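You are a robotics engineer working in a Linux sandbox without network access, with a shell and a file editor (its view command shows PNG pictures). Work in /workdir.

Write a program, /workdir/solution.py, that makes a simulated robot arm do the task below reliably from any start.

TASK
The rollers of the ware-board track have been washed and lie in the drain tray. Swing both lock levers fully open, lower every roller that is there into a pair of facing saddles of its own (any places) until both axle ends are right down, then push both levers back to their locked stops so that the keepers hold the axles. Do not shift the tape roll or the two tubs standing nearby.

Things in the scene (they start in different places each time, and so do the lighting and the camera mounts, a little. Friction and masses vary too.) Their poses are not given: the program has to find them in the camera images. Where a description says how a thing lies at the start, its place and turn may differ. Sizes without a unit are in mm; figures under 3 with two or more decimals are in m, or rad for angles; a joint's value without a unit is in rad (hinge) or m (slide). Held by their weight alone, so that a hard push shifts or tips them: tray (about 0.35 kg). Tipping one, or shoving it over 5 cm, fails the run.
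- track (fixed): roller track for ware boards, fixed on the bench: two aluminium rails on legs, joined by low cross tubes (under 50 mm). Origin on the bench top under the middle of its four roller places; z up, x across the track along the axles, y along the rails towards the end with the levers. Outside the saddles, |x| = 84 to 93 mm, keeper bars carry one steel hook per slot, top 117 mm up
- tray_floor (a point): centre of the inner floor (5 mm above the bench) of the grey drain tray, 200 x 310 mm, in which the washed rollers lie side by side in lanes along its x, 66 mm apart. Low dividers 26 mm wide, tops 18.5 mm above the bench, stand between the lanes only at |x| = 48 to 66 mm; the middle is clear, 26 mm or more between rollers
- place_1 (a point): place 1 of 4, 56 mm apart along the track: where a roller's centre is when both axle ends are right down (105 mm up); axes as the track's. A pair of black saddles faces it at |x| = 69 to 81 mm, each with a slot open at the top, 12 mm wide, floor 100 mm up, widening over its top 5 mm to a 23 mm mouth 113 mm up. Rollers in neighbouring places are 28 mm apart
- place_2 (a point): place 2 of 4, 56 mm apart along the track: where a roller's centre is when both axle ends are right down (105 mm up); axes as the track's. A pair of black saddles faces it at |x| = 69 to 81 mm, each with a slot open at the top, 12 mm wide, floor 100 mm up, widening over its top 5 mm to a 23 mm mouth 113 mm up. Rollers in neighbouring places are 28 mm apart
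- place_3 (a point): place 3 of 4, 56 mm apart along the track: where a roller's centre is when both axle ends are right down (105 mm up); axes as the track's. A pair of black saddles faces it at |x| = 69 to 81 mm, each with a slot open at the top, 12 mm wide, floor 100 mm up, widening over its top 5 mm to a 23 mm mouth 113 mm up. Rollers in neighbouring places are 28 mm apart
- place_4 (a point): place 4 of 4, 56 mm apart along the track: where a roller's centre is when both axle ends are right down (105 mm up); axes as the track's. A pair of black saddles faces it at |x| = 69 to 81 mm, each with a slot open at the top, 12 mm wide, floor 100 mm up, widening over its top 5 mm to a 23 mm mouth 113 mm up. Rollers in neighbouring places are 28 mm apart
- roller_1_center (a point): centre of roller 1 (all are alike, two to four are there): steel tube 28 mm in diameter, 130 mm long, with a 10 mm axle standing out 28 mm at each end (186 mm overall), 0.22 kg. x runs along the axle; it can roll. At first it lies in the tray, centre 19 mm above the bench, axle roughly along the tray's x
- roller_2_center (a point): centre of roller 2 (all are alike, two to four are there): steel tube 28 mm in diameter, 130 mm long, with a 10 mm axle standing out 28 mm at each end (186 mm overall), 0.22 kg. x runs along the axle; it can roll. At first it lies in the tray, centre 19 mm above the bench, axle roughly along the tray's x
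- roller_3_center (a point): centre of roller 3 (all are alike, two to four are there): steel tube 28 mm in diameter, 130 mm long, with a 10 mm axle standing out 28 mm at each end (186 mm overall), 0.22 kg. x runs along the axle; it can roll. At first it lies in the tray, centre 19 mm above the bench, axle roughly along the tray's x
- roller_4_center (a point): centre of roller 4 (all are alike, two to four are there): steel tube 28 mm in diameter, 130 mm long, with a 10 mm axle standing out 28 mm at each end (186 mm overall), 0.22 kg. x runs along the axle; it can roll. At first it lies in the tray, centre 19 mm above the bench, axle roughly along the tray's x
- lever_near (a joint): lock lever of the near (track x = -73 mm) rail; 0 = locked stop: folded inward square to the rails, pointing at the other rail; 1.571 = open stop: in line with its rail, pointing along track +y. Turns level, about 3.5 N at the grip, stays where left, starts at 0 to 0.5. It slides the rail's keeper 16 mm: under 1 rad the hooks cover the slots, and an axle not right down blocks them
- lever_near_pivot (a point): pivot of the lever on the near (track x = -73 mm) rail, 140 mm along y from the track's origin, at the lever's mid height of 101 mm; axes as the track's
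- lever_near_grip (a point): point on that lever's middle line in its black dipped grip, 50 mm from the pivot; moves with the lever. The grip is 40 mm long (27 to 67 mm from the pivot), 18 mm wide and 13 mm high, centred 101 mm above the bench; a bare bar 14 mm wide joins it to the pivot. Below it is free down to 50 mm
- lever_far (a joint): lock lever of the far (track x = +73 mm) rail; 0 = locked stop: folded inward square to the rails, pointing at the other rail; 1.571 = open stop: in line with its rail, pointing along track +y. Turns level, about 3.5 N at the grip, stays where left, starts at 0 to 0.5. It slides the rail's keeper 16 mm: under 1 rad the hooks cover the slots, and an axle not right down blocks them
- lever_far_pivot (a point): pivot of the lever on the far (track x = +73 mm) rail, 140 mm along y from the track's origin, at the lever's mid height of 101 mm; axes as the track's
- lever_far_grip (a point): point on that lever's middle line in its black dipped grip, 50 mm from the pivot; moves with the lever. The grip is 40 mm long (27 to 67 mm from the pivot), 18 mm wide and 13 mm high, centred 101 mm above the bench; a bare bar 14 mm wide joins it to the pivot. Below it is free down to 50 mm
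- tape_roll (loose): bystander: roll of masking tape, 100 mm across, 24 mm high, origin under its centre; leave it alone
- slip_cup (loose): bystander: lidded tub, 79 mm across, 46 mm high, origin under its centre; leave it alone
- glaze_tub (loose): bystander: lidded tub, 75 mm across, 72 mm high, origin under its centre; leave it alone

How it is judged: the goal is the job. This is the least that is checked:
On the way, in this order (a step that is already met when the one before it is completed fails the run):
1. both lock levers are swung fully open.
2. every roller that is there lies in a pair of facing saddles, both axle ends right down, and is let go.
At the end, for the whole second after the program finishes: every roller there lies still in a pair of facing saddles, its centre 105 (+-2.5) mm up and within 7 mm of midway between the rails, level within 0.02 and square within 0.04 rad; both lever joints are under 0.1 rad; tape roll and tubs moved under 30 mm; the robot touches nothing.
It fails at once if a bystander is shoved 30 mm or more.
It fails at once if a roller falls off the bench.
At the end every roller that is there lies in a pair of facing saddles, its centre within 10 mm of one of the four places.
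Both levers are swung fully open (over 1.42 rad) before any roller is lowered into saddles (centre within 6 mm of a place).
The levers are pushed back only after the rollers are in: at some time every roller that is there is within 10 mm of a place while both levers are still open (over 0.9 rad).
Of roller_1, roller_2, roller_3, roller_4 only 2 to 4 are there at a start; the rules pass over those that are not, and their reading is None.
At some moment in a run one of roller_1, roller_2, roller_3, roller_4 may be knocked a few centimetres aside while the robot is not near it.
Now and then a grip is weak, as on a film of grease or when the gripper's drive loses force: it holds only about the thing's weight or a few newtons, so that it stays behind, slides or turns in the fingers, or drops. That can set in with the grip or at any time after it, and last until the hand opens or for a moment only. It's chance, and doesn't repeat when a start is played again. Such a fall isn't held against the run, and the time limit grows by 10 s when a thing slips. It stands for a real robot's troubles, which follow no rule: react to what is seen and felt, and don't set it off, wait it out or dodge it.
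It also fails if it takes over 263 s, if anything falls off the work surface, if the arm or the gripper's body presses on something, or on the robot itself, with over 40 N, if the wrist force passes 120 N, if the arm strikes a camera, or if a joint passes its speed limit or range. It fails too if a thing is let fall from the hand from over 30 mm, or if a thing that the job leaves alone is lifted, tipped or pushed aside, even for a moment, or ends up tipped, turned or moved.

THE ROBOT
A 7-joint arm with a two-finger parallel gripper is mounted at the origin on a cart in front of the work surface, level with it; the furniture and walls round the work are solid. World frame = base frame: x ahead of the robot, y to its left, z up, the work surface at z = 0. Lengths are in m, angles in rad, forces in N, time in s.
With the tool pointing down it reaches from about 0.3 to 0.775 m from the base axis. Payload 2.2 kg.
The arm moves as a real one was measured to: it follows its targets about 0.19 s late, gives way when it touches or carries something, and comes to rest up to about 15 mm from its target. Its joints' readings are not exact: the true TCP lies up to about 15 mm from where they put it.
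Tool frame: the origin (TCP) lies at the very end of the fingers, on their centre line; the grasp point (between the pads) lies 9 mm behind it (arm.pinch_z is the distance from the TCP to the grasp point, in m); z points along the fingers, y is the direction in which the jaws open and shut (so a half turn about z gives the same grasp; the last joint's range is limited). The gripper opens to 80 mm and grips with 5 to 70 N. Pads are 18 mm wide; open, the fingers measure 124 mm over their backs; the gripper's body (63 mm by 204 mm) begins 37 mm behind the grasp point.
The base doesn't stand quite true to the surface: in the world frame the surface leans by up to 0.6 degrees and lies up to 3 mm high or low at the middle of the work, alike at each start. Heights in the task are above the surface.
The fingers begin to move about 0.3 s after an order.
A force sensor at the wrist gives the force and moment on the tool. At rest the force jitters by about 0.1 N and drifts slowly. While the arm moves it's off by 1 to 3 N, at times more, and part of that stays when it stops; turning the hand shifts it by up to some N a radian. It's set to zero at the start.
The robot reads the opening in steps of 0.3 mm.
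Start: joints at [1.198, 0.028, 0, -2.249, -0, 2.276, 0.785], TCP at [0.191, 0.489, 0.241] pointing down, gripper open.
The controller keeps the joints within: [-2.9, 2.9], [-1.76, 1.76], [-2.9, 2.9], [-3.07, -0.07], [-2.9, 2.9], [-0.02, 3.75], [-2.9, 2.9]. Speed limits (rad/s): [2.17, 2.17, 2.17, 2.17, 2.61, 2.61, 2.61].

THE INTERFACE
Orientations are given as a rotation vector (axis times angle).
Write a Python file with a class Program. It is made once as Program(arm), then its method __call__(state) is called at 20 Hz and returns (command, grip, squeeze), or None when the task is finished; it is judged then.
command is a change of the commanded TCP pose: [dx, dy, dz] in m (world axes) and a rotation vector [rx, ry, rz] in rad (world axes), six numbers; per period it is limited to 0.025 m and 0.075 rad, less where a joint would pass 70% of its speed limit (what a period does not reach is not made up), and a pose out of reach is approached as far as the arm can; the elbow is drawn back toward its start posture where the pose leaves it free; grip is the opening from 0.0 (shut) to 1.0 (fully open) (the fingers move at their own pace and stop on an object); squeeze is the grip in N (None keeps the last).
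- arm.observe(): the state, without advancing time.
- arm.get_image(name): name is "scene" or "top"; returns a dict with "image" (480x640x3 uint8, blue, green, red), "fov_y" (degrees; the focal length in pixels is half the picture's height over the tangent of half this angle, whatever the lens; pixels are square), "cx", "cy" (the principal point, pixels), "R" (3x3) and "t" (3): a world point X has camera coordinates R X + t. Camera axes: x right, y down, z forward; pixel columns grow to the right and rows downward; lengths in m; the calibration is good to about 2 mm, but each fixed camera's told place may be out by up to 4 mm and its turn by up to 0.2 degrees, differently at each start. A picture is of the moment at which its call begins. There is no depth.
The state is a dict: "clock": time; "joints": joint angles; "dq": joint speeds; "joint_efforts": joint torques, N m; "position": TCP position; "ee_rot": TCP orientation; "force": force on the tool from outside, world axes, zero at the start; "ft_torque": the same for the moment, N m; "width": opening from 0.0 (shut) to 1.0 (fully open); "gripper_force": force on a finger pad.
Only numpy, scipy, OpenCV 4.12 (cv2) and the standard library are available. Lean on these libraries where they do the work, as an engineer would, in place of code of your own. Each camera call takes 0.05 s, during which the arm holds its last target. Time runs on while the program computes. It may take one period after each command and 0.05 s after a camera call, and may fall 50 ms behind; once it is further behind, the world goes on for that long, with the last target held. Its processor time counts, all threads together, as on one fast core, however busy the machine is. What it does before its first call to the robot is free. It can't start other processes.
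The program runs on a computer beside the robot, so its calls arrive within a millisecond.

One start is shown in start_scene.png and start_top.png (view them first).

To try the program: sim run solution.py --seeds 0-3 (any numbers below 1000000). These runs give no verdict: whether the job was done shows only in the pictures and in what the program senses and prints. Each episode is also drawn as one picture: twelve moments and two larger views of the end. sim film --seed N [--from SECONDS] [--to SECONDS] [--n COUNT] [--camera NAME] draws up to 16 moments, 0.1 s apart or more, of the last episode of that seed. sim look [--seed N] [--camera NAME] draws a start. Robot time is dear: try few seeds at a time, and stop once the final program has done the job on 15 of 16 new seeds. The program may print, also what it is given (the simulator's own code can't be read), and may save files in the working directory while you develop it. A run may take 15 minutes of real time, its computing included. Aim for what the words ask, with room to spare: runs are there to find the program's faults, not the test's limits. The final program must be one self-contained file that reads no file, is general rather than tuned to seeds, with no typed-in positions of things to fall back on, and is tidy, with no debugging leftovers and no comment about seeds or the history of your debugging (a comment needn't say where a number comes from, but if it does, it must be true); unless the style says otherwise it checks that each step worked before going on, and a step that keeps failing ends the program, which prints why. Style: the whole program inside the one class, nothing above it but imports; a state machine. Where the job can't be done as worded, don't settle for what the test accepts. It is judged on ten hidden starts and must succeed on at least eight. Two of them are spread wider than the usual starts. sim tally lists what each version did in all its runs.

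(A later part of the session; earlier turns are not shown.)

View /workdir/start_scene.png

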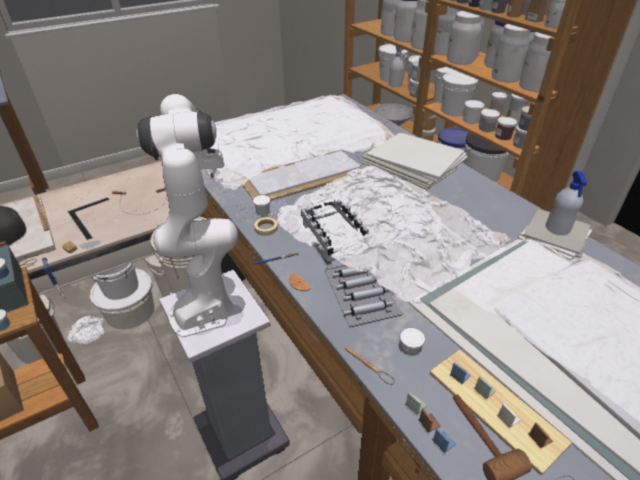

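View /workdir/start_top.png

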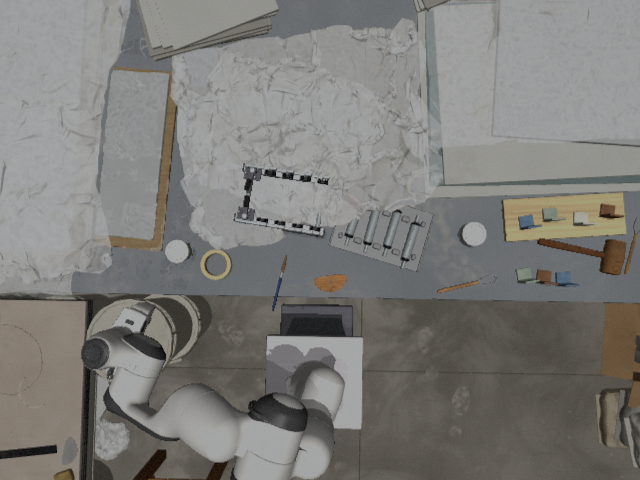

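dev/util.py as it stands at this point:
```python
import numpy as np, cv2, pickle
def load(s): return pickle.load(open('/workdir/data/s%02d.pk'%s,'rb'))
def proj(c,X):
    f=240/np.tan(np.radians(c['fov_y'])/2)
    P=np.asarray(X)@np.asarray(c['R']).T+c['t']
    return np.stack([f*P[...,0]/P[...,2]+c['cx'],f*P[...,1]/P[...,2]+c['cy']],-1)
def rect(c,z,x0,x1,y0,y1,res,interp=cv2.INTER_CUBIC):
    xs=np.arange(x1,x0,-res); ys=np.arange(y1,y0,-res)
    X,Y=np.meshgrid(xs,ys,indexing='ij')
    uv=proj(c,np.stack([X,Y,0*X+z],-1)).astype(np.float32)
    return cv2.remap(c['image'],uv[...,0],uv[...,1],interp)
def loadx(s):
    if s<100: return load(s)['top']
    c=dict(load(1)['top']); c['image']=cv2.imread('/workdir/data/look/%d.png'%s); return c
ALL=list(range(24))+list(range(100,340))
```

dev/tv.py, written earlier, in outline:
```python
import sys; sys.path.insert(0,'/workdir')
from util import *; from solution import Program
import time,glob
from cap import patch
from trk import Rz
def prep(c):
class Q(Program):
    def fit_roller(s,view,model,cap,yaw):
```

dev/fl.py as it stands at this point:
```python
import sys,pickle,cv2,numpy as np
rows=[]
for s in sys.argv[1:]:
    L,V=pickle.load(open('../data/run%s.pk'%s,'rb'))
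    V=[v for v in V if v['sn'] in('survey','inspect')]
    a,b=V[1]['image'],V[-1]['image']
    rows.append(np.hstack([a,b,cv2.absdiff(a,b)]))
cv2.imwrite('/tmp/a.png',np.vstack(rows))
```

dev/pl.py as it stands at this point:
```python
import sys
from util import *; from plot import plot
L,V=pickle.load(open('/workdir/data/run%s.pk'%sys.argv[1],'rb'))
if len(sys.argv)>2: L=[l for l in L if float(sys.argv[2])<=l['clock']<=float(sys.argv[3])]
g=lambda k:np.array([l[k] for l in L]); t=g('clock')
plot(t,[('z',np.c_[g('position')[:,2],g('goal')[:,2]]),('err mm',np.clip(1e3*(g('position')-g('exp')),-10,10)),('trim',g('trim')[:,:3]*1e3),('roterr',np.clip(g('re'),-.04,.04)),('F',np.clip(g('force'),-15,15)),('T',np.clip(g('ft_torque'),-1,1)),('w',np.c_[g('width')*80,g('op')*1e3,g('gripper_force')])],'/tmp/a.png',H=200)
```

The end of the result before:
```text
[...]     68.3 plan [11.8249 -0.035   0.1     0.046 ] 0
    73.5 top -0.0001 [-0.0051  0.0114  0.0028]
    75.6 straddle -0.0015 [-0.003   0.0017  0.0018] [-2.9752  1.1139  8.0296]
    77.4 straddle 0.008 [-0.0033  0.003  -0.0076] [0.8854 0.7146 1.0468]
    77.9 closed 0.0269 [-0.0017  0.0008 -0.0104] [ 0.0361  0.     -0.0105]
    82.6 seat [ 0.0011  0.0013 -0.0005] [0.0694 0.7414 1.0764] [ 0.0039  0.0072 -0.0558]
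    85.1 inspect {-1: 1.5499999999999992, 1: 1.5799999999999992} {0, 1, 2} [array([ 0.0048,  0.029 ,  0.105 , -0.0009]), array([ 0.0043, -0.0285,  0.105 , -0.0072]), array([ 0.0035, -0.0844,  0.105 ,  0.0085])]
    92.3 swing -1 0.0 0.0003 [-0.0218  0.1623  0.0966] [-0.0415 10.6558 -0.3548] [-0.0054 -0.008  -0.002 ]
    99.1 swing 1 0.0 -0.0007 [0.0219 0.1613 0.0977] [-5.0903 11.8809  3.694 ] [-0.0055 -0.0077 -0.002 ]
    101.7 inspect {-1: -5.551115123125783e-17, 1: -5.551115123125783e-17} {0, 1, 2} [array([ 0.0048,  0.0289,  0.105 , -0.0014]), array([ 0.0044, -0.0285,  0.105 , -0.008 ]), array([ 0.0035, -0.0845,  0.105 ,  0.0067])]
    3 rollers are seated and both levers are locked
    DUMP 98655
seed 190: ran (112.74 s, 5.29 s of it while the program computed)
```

```bash
cd /workdir/dev && cat > fl2.py <<'E'
import sys,pickle,cv2,numpy as np
L,V=pickle.load(open('../data/run%s.pk'%sys.argv[1],'rb'))
t0,t1=map(float,sys.argv[2:4])
ims=[]
for v in V:
    t=v['state']['clock']
    if t0<t<t1:
        im=cv2.resize(v['image'][150:330,220:520],None,fx=2,fy=2,interpolation=cv2.INTER_CUBIC); cv2.putText(im,'%.1f %s'%(t,v['sn']),(2,16),0,.6,(0,0,255)); ims.append(im)
ims+=[ims[0]*0]*(-len(ims)%3)
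cv2.imwrite('/tmp/a.png',np.vstack([np.hstack(ims[i:i+3]) for i in range(0,len(ims),3)]))
E
python3 fl2.py 6 70 112; sed -n 851,910p all.log | grep -n 'closed\|straddle'; python3 - <<'E'
import pickle,numpy as np
np.set_printoptions(precision=3,suppress=True,linewidth=200)
L,V=pickle.load(open('/workdir/data/run6.pk','rb'))
for l in L[::3]:
    if 93<l['clock']<101.5: print('%.2f'%l['clock'],l['sn'],np.array(l['position']),np.array(l['force']),np.array(l['ft_torque']),'%.4f'%(l['width']*.08))
E
```

View /tmp/a.png

```text
11:    32.5 straddle 0.0113 [-0.0004 -0.     -0.0113] [-0.0054  0.3612  0.1556]
12:    33.2 closed 0.0269 [ 0.0007  0.0004 -0.0115] [-0.0007  0.     -0.0115]
21:    53.3 straddle 0.0114 [-0.0005  0.0001 -0.0114] [ 0.1418 -0.1582 -0.0704]
22:    54.0 closed 0.0269 [ 0.0005 -0.0002 -0.0115] [-0.0005 -0.     -0.0115]
28:    66.2 straddle 0.0114 [-0.0004  0.0001 -0.0114] [-0.3423 -0.228   0.0409]
29:    66.8 closed 0.0269 [ 0.0004 -0.0003 -0.0115] [-0.0005 -0.     -0.0115]
34:    83.2 straddle 0.011 [-0.0005  0.0003 -0.011 ] [ 0.1999  0.0809 -0.0407]
35:    83.8 closed 0.0269 [ 0.0003 -0.0004 -0.0112] [-0.0003 -0.     -0.0112]
41:    96.3 straddle 0.0085 [-0.0001 -0.0006 -0.0085] [-0.5509  0.3684  1.8083]
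42:    97.0 closed 0.0309 [ 0.0015 -0.0016 -0.0087] [-0.0016 -0.     -0.0087]
50:    114.0 straddle 0.0113 [-0.0005 -0.0002 -0.0113] [-0.0277 -0.0622  0.1317]
51:    114.6 closed 0.0269 [ 0.0001 -0.0002 -0.0115] [-0.0002 -0.     -0.0115]
93.08 pick [ 0.534 -0.161  0.047] [ 0.435 -0.309  0.037] [-0.009  0.006  0.021] 0.0005
93.23 pick [ 0.535 -0.161  0.043] [ 0.007 -0.576  0.034] [-0.01   0.014  0.019] 0.0005
93.38 pick [ 0.535 -0.162  0.039] [ 0.289 -0.371  0.269] [-0.018  0.007  0.016] 0.0005
93.53 pick [ 0.536 -0.162  0.035] [ 0.328 -0.454  0.083] [-0.014  0.002  0.019] 0.0005
93.68 pick [ 0.536 -0.162  0.031] [ 0.302 -0.379  0.051] [-0.008 -0.005  0.024] 0.0005
93.83 pick [ 0.537 -0.162  0.03 ] [-1.211 -0.393  4.668] [0.063 0.335 0.038] 0.0005
93.98 pick [ 0.538 -0.163  0.03 ] [ 0.37  -0.663  0.262] [-0.02   0.023  0.016] 0.0005
94.13 pick [ 0.538 -0.162  0.03 ] [ 0.115 -0.604  0.161] [-0.014  0.009  0.027] 0.0025
94.28 pick [ 0.539 -0.162  0.03 ] [ 0.152 -0.749 -0.035] [-0.014  0.006  0.019] 0.0161
94.43 pick [ 0.539 -0.162  0.031] [-0.063 -0.853  0.053] [-0.01   0.021  0.017] 0.0309
94.58 pick [ 0.539 -0.162  0.031] [ 0.16  -0.592 -0.049] [-0.01   0.011  0.016] 0.0443
94.73 pick [ 0.54  -0.163  0.033] [ 0.467 -0.625 -0.109] [-0.009  0.007  0.024] 0.0460
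94.88 pick [ 0.54  -0.163  0.034] [ 0.276 -0.64   0.058] [-0.008  0.011  0.021] 0.0460
95.03 pick [ 0.54  -0.163  0.034] [ 0.365 -0.864 -0.089] [-0.016 -0.002  0.031] 0.0460
95.18 pick [ 0.538 -0.162  0.033] [ 0.491 -0.537  0.183] [-0.015 -0.005  0.023] 0.0460
95.33 pick [ 0.536 -0.162  0.031] [ 0.173 -0.052  0.282] [-0.026  0.009  0.027] 0.0460
95.48 pick [ 0.534 -0.161  0.028] [ 0.433 -0.611  0.168] [-0.026 -0.028  0.022] 0.0460
95.63 pick [ 0.531 -0.161  0.023] [-0.043 -0.43   0.265] [-0.012 -0.023  0.023] 0.0460
95.78 pick [ 0.53  -0.16   0.018] [-0.409 -0.272  0.162] [-0.021  0.016  0.02 ] 0.0460
95.93 pick [ 0.532 -0.161  0.014] [-0.297 -0.559  0.85 ] [-0.024  0.101  0.017] 0.0460
96.08 pick [ 0.534 -0.162  0.01 ] [ 0.398 -0.593  0.879] [-0.022  0.106  0.006] 0.0460
96.23 pick [ 0.536 -0.162  0.007] [ 0.241 -0.575  0.417] [-0.029  0.03   0.012] 0.0460
96.38 pick [ 0.537 -0.163  0.007] [-0.8   -0.13   3.059] [-0.07   0.221 -0.025] 0.0460
96.53 pick [ 0.537 -0.163  0.007] [-0.947 -0.316  3.564] [-0.078  0.267 -0.03 ] 0.0460
96.68 pick [ 0.537 -0.163  0.007] [-0.56  -1.958  3.585] [-0.466  0.167 -0.003] 0.0437
96.83 pick [ 0.538 -0.164  0.007] [-0.762 -1.042  5.61 ] [-0.354  0.228 -0.134] 0.0309
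96.98 pick [ 0.538 -0.164  0.007] [-1.088 -1.085  5.407] [-0.32   0.27  -0.111] 0.0309
97.13 pick [ 0.538 -0.164  0.007] [-1.266 -1.163  5.73 ] [-0.342  0.3   -0.106] 0.0309
97.28 pick [ 0.538 -0.164  0.007] [-0.442 -0.994 -2.552] [-0.226  0.15  -0.074] 0.0309
97.43 pick [ 0.54  -0.162  0.012] [-0.553 -0.391 -6.178] [-0.084  0.129 -0.08 ] 0.0307
97.58 pick [ 0.544 -0.162  0.038] [-0.187 -1.014 -5.781] [-0.13   0.072 -0.079] 0.0307
97.73 pick [ 0.549 -0.163  0.082] [ 0.73  -1.471 -3.919] [-0.141 -0.05   0.   ] 0.0307
97.88 seat [ 0.549 -0.162  0.124] [ 1.222 -1.046 -3.242] [-0.061 -0.075  0.076] 0.0304
98.03 seat [ 0.543 -0.16   0.147] [ 0.926 -0.647 -2.442] [ 0.06  -0.073  0.112] 0.0307
98.18 seat [ 0.536 -0.155  0.151] [-0.697 -2.454 -4.153] [-0.142  0.075  0.073] 0.0307
98.33 seat [ 0.538 -0.134  0.148] [-0.839 -2.968 -5.474] [-0.191  0.019  0.005] 0.0307
98.48 seat [ 0.545 -0.098  0.148] [ 0.531 -0.981 -5.074] [-0.028 -0.151  0.034] 0.0307
98.63 seat [ 0.552 -0.059  0.149] [ 0.427  0.44  -5.949] [ 0.182 -0.109  0.006] 0.0307
98.78 seat [ 0.559 -0.032  0.15 ] [ 0.749  1.061 -5.267] [ 0.319 -0.078  0.003] 0.0307
98.93 seat [ 0.564 -0.025  0.15 ] [ 0.085  0.985 -4.596] [ 0.237 -0.007 -0.06 ] 0.0307
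99.13 seat [ 0.57  -0.03   0.149] [ 0.449 -0.637 -4.134] [ 0.089 -0.065 -0.05 ] 0.0307
99.28 seat [ 0.571 -0.03   0.147] [ 0.347 -0.384 -4.602] [ 0.11  -0.1   -0.028] 0.0307
99.43 seat [ 0.571 -0.029  0.143] [ 0.563 -0.474 -4.611] [ 0.07  -0.145 -0.019] 0.0307
99.58 seat [ 0.571 -0.028  0.141] [ 0.109 -0.617 -4.44 ] [ 0.083 -0.16  -0.032] 0.0307
99.73 seat [ 0.571 -0.027  0.138] [ 0.349  0.06  -4.366] [ 0.123 -0.219 -0.01 ] 0.0304
99.88 seat [ 0.571 -0.027  0.136] [-0.009 -0.127 -4.343] [ 0.115 -0.177 -0.032] 0.0304
100.03 seat [ 0.573 -0.027  0.132] [ 0.106 -0.314 -4.41 ] [ 0.085 -0.159 -0.024] 0.0304
100.18 seat [ 0.573 -0.027  0.128] [ 0.193 -0.233 -4.023] [ 0.096 -0.135 -0.018] 0.0304
100.33 seat [ 0.574 -0.027  0.124] [ 0.47  -0.214 -4.177] [ 0.092 -0.119 -0.017] 0.0304
100.48 seat [ 0.574 -0.027  0.121] [ 0.377 -0.247 -2.51 ] [-0.006 -0.003  0.057] 0.0304
100.63 seat [ 0.575 -0.028  0.121] [ 0.12  -0.302 -1.2  ] [-0.025  0.055  0.035] 0.0304
100.78 seat [ 0.575 -0.028  0.12 ] [-0.531 -0.383  0.733] [0.012 0.235 0.116] 0.0304
100.93 seat [ 0.575 -0.027  0.118] [-0.639 -0.123  3.496] [-0.024  0.474  0.151] 0.0304
101.08 seat [ 0.575 -0.027  0.117] [-1.94   0.093  2.308] [0.036 0.874 0.136] 0.0304
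101.23 seat [ 0.575 -0.027  0.118] [-4.255 -0.42   0.716] [0.004 1.242 0.088] 0.0304
101.38 seat [ 0.577 -0.029  0.122] [-0.306 -1.161 -3.917] [-0.067  0.057 -0.035] 0.0304
```

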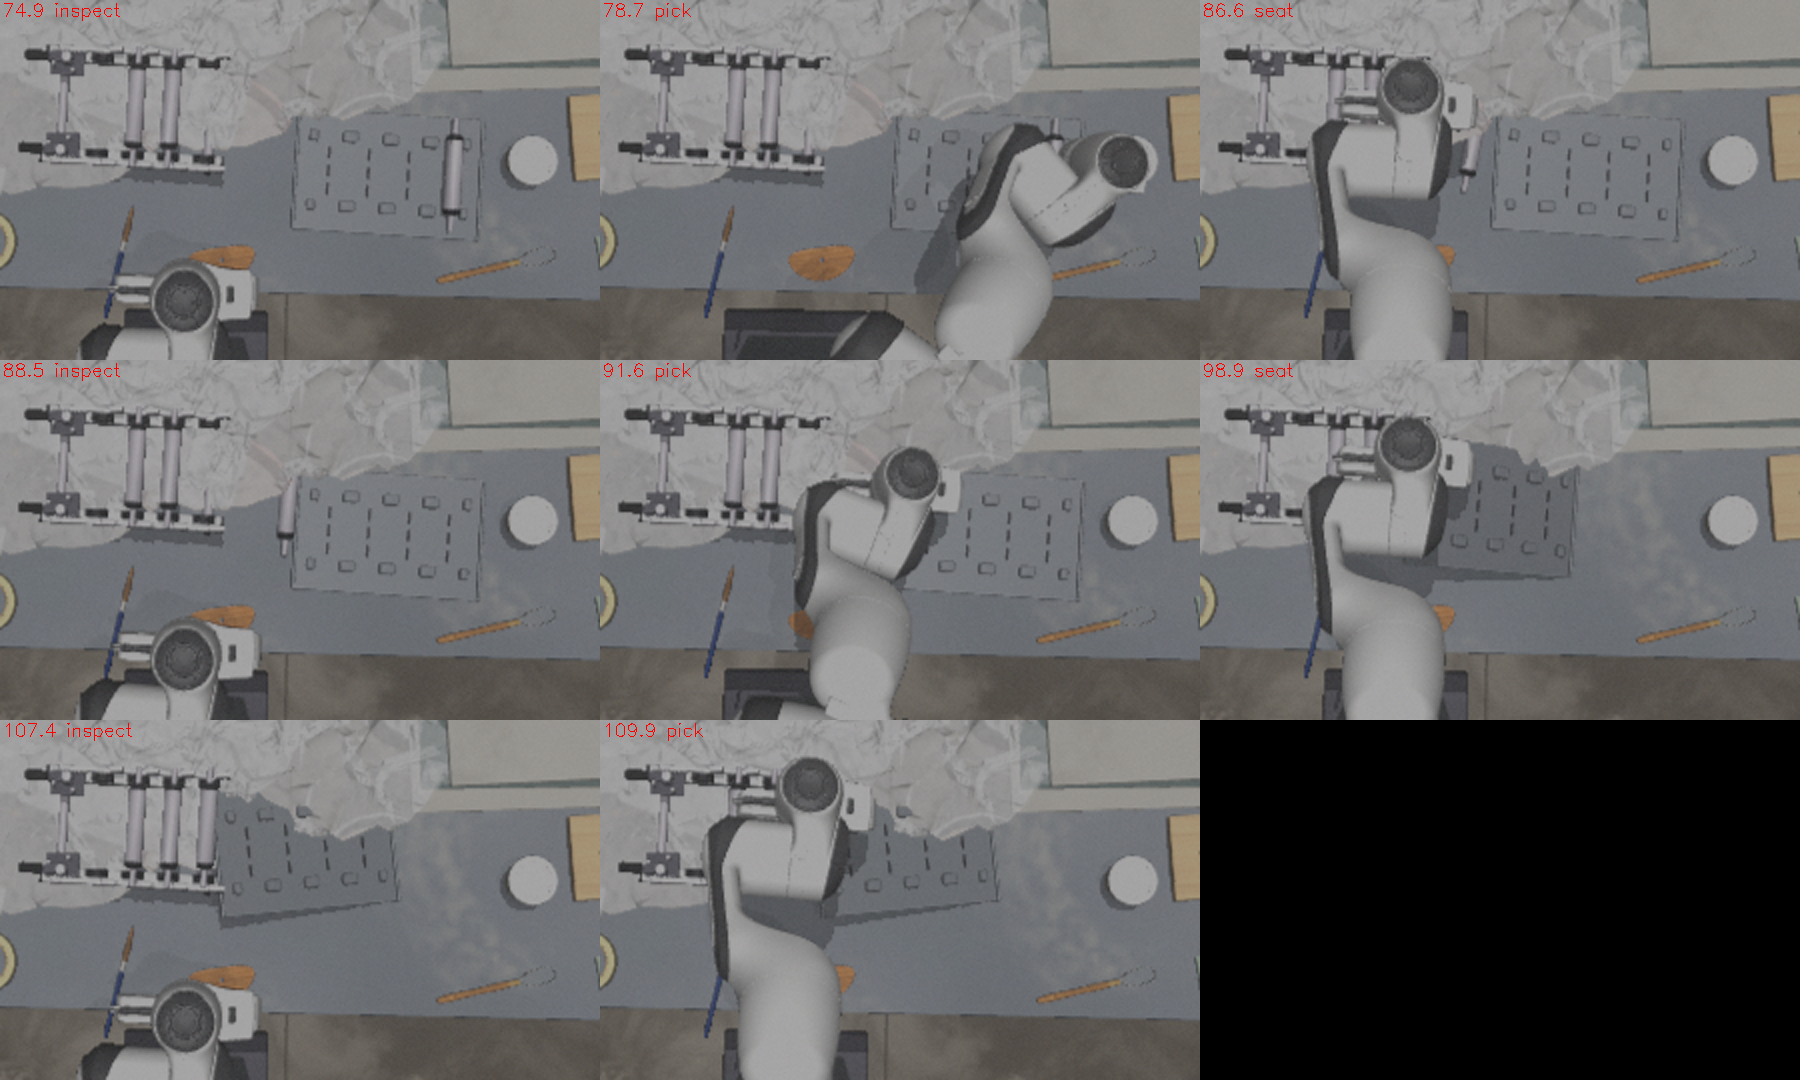

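```bash
cd /workdir/dev && cat probe.py drop.py; python3 - <<'E'
from util import *
ims=[]
for s in (6,3,11,5):
    c=load(s)['scene']; uv=proj(c,np.array([.5,-.33,0.])).astype(int); print(uv,-c['R'].T@c['t'])
    x0,y0=max(uv[0]-110,0),max(uv[1]-60,0)
    ims.append(cv2.resize(c['image'][y0:y0+120,x0:x0+220],(880,480),interpolation=cv2.INTER_CUBIC))
cv2.imwrite('/tmp/a.png',np.vstack([np.hstack(ims[:2]),np.hstack(ims[2:])]))
E
```

View /tmp/a.png

```text
    def before_release(s, seat):
        base=s.tcp.copy(); out=[]
        yield from s.move(base+[0,0,.001]); yield from s.wait(.3)
        for sg in (1,-1):
            hit=yield from s.feel(base+[0,0,.001]+sg*.016*s.axes[:,0],.010,8.,tare=False)
            out.append((s.axes.T@(s.tcp-seat))[0]*1e3)
        s.log('PROBE',np.array(out),'mid',np.mean(out[:2]))
        yield from s.move(s.tcp+.003*s.axes[:,0]); yield from s.wait(.6)
    def servo(s):
        # staged drops: once per roller, at a phase of the carry
        if not hasattr(s,'dr'): s.dr=set(); s.dt=None; s.k=int(abs(s.origin[0]*1e4))%5 if hasattr(s,'origin') else 0; s.n=0
        if s.dt is not None and s.now['clock']>s.dt: s.opening=0.; s.dt=None
        if s.state_name in('pick','seat') and s.width>.02 and s.now['gripper_force']>30 and len(s.filled) not in s.dr and s.n<3:
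            x,y,z=s.in_track(s.place_from(s.goal)); py=s.PLACES_Y[s.place]
            ph=(int(abs(s.origin[0]*1e4))+s.n)%5
            hit=[z>.025, s.state_name=='seat' and y>-.2, s.state_name=='seat' and y>py-.06, s.state_name=='seat' and y>py-.012, s.state_name=='seat' and z<.140][ph]
            if hit: s.dr.add(len(s.filled)); s.n+=1; s.opening=.034; s.dt=s.now['clock']+.25; s.log('STAGED DROP',ph,np.array([x,y,z]))
        return super().servo()
[373 318] [-0.24716407 -1.19713522  1.25253794]
[373 318] [-0.25950712 -1.21391894  1.24142055]
[376 316] [-0.27674157 -1.20009363  1.24923071]
[373 320] [-0.25839793 -1.19673247  1.22897094]
```

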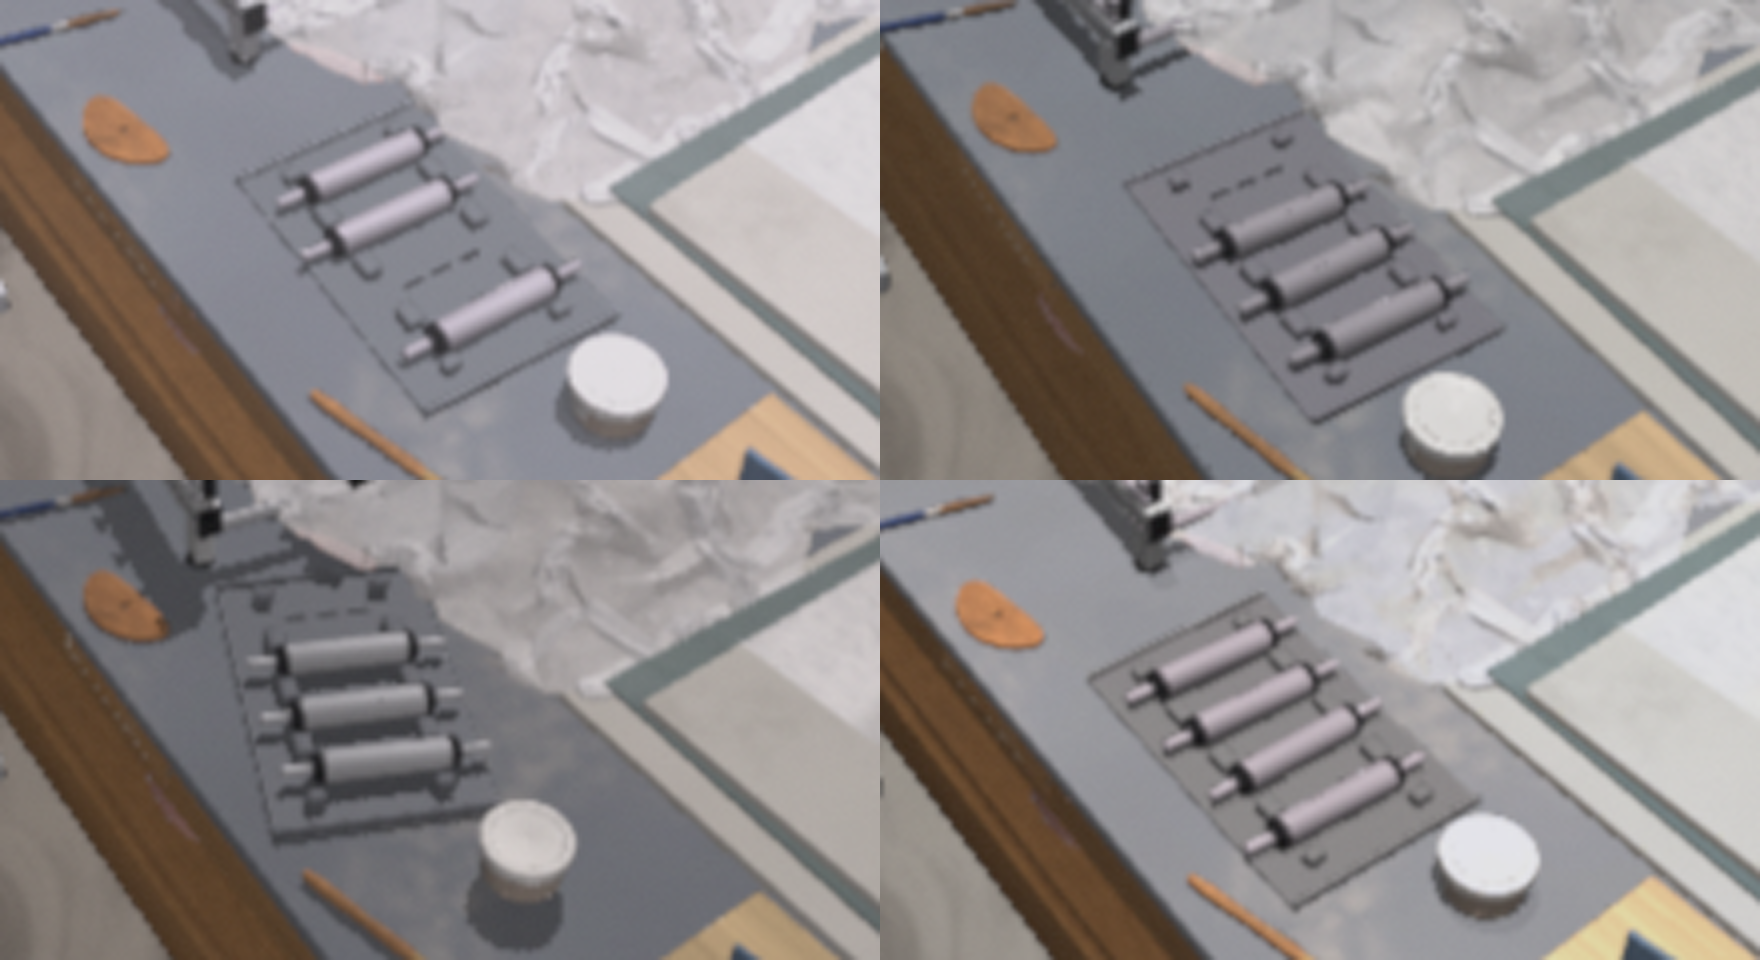

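```bash
cd /workdir/dev && grep -o 'closed 0.0[0-9]*' all.log | sort | uniq -c; cat > st.py <<'E'
from tv import *
def w(s):
    cv2.setNumThreads(1); P=Program(None); v=prep(loadx(s)); P.find_track(v); R=P.find_rollers(v)
    return s,P.origin,P.yaw,R
if __name__=='__main__':
    from multiprocessing import Pool
    pickle.dump(Pool(4).map(w,ALL),open('starts.pk','wb'))
E
python3 st.py; cat > st2.py <<'E'
from tv import *
from itertools import product
from scipy.spatial.transform import Rotation as Ro
P=Program(None)
outline=[(sg*np.interp(abs(y),[.03,.06],[.0315,.023]),y) for sg in(-1,1) for y in np.linspace(-.102,.102,15)]+[(x,y) for x in(-.012,0,.012) for y in(-.102,.102)]
body=np.array([(x,y,-z) for x,y in outline for z in np.arange(.035,.16,.015)])
rows=[]
for s,o,yaw,R in pickle.load(open('starts.pk','rb')):
    P.origin,P.yaw,P.axes=o,yaw,P.flat_turn(yaw)
    c,y=min(R,key=lambda r:-P.in_track(r[0])[1])
    def cl(sh,t,l):
        h=Ro.from_euler('xyz',[np.pi+t,l,y]); return P.clearance(c+sh*P.flat_turn(y)[:,0]+h.apply(body),[])
    if cl(0,0,0)>.008: continue
    S=np.arange(-5,6)*.005
    rows.append((s,*P.in_track(c)[:2],y-yaw,cl(0,0,0),max(cl(a,0,0) for a in S),max(cl(a,t,0) for a in S for t in(0,.1,.2,.3)),max(cl(a,0,l) for a in S for l in(-.35,0,.35)),max(cl(a,t,l) for a in S for l in(-.35,0,.35) for t in (0,.1,.2))))
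for r in sorted(rows,key=lambda r:r[6]): print(r[0],' '.join('%6.0f'%(1e3*x) for x in r[1:]))
E
python3 st2.py
```

```text
      1 closed 0.0261
     94 closed 0.0269
      1 closed 0.0274
      1 closed 0.0277
      1 closed 0.0309
251    -97   -192   -129     -9     -7     -5      6     14
220   -105   -194   -265     -9     -7     -4      2      9
249    -70   -197    236    -10     -0      1     13     16
15     81   -205    -81     -8     -2      3     10     15
272    -58   -193    469     -9      7      7     19     20
184    -87   -209     27     -8     -1      7     12     17
193    -63   -210    122     -6     -4      9      2     14
190    -41   -197    238     -8      6      9      6     12
289    -63   -212     46     -4      3     10      8     16
271    -66   -194    -93    -11      6     11      6     14
224    -43   -206    384     -3     -3     11      3     13
175     81   -214   -124     -3      3     13     15     21
334    -36   -210    353     -0      2     14      5     16
218    -75   -218    123      1      2     17     10     15
236   -105   -217   -235      0      4     18      7     17
202    -66   -197   -205     -2      6     19      6     19
157    -88   -202    288     -2     18     19     31     33
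139    -98   -217    135     -2     19     20     32     37
247   -107   -222     41      4     20     20     33     39
2    -52   -215    -10     -2     13     20     14     23
333    -75   -212   -308      3     15     21     19     30
158    -81   -222   -133      3      7     21     17     22
123    -82   -224    -33      6      7     22      7     16
187    -63   -218   -167      0     18     22     20     30
18     53   -224    -94      7      8     22     16     25
285     55   -223     83      4     21     23     22     32
21   -101   -218    154      1     24     24     35     41
244    -98   -220   -345      1     10     24     20     25
103    -68   -212   -273      6     15     24     18     30
197    -53   -197   -119      4      6     25      6     23
14    -49   -190    -73      2      6     26      6     23
222    -59   -206   -240      6      7     28     12     26
154     -4   -188    -47      6      6     28      6     23
4     15   -199    -17      6      6     30      6     23
22     -6   -208    203      6      6     30      7     26
150    -41   -195    -77      6      6     30      6     23
179     -6   -203     87      6      6     30      6     23
186    -20   -204   -275      6      6     30      7     26
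188    -39   -201    -80      6      6     30      6     23
203    -36   -202    -27      6      6     30      6     23
260     -9   -207     56      6      6     32      6     26
125     11   -208     82      6      6     34      7     26
217    -41   -210    -97      7      9     35     11     26
246    -22   -209   -221      6     10     35     10     26
291     -5   -210   -120      6      9     35      9     26
```

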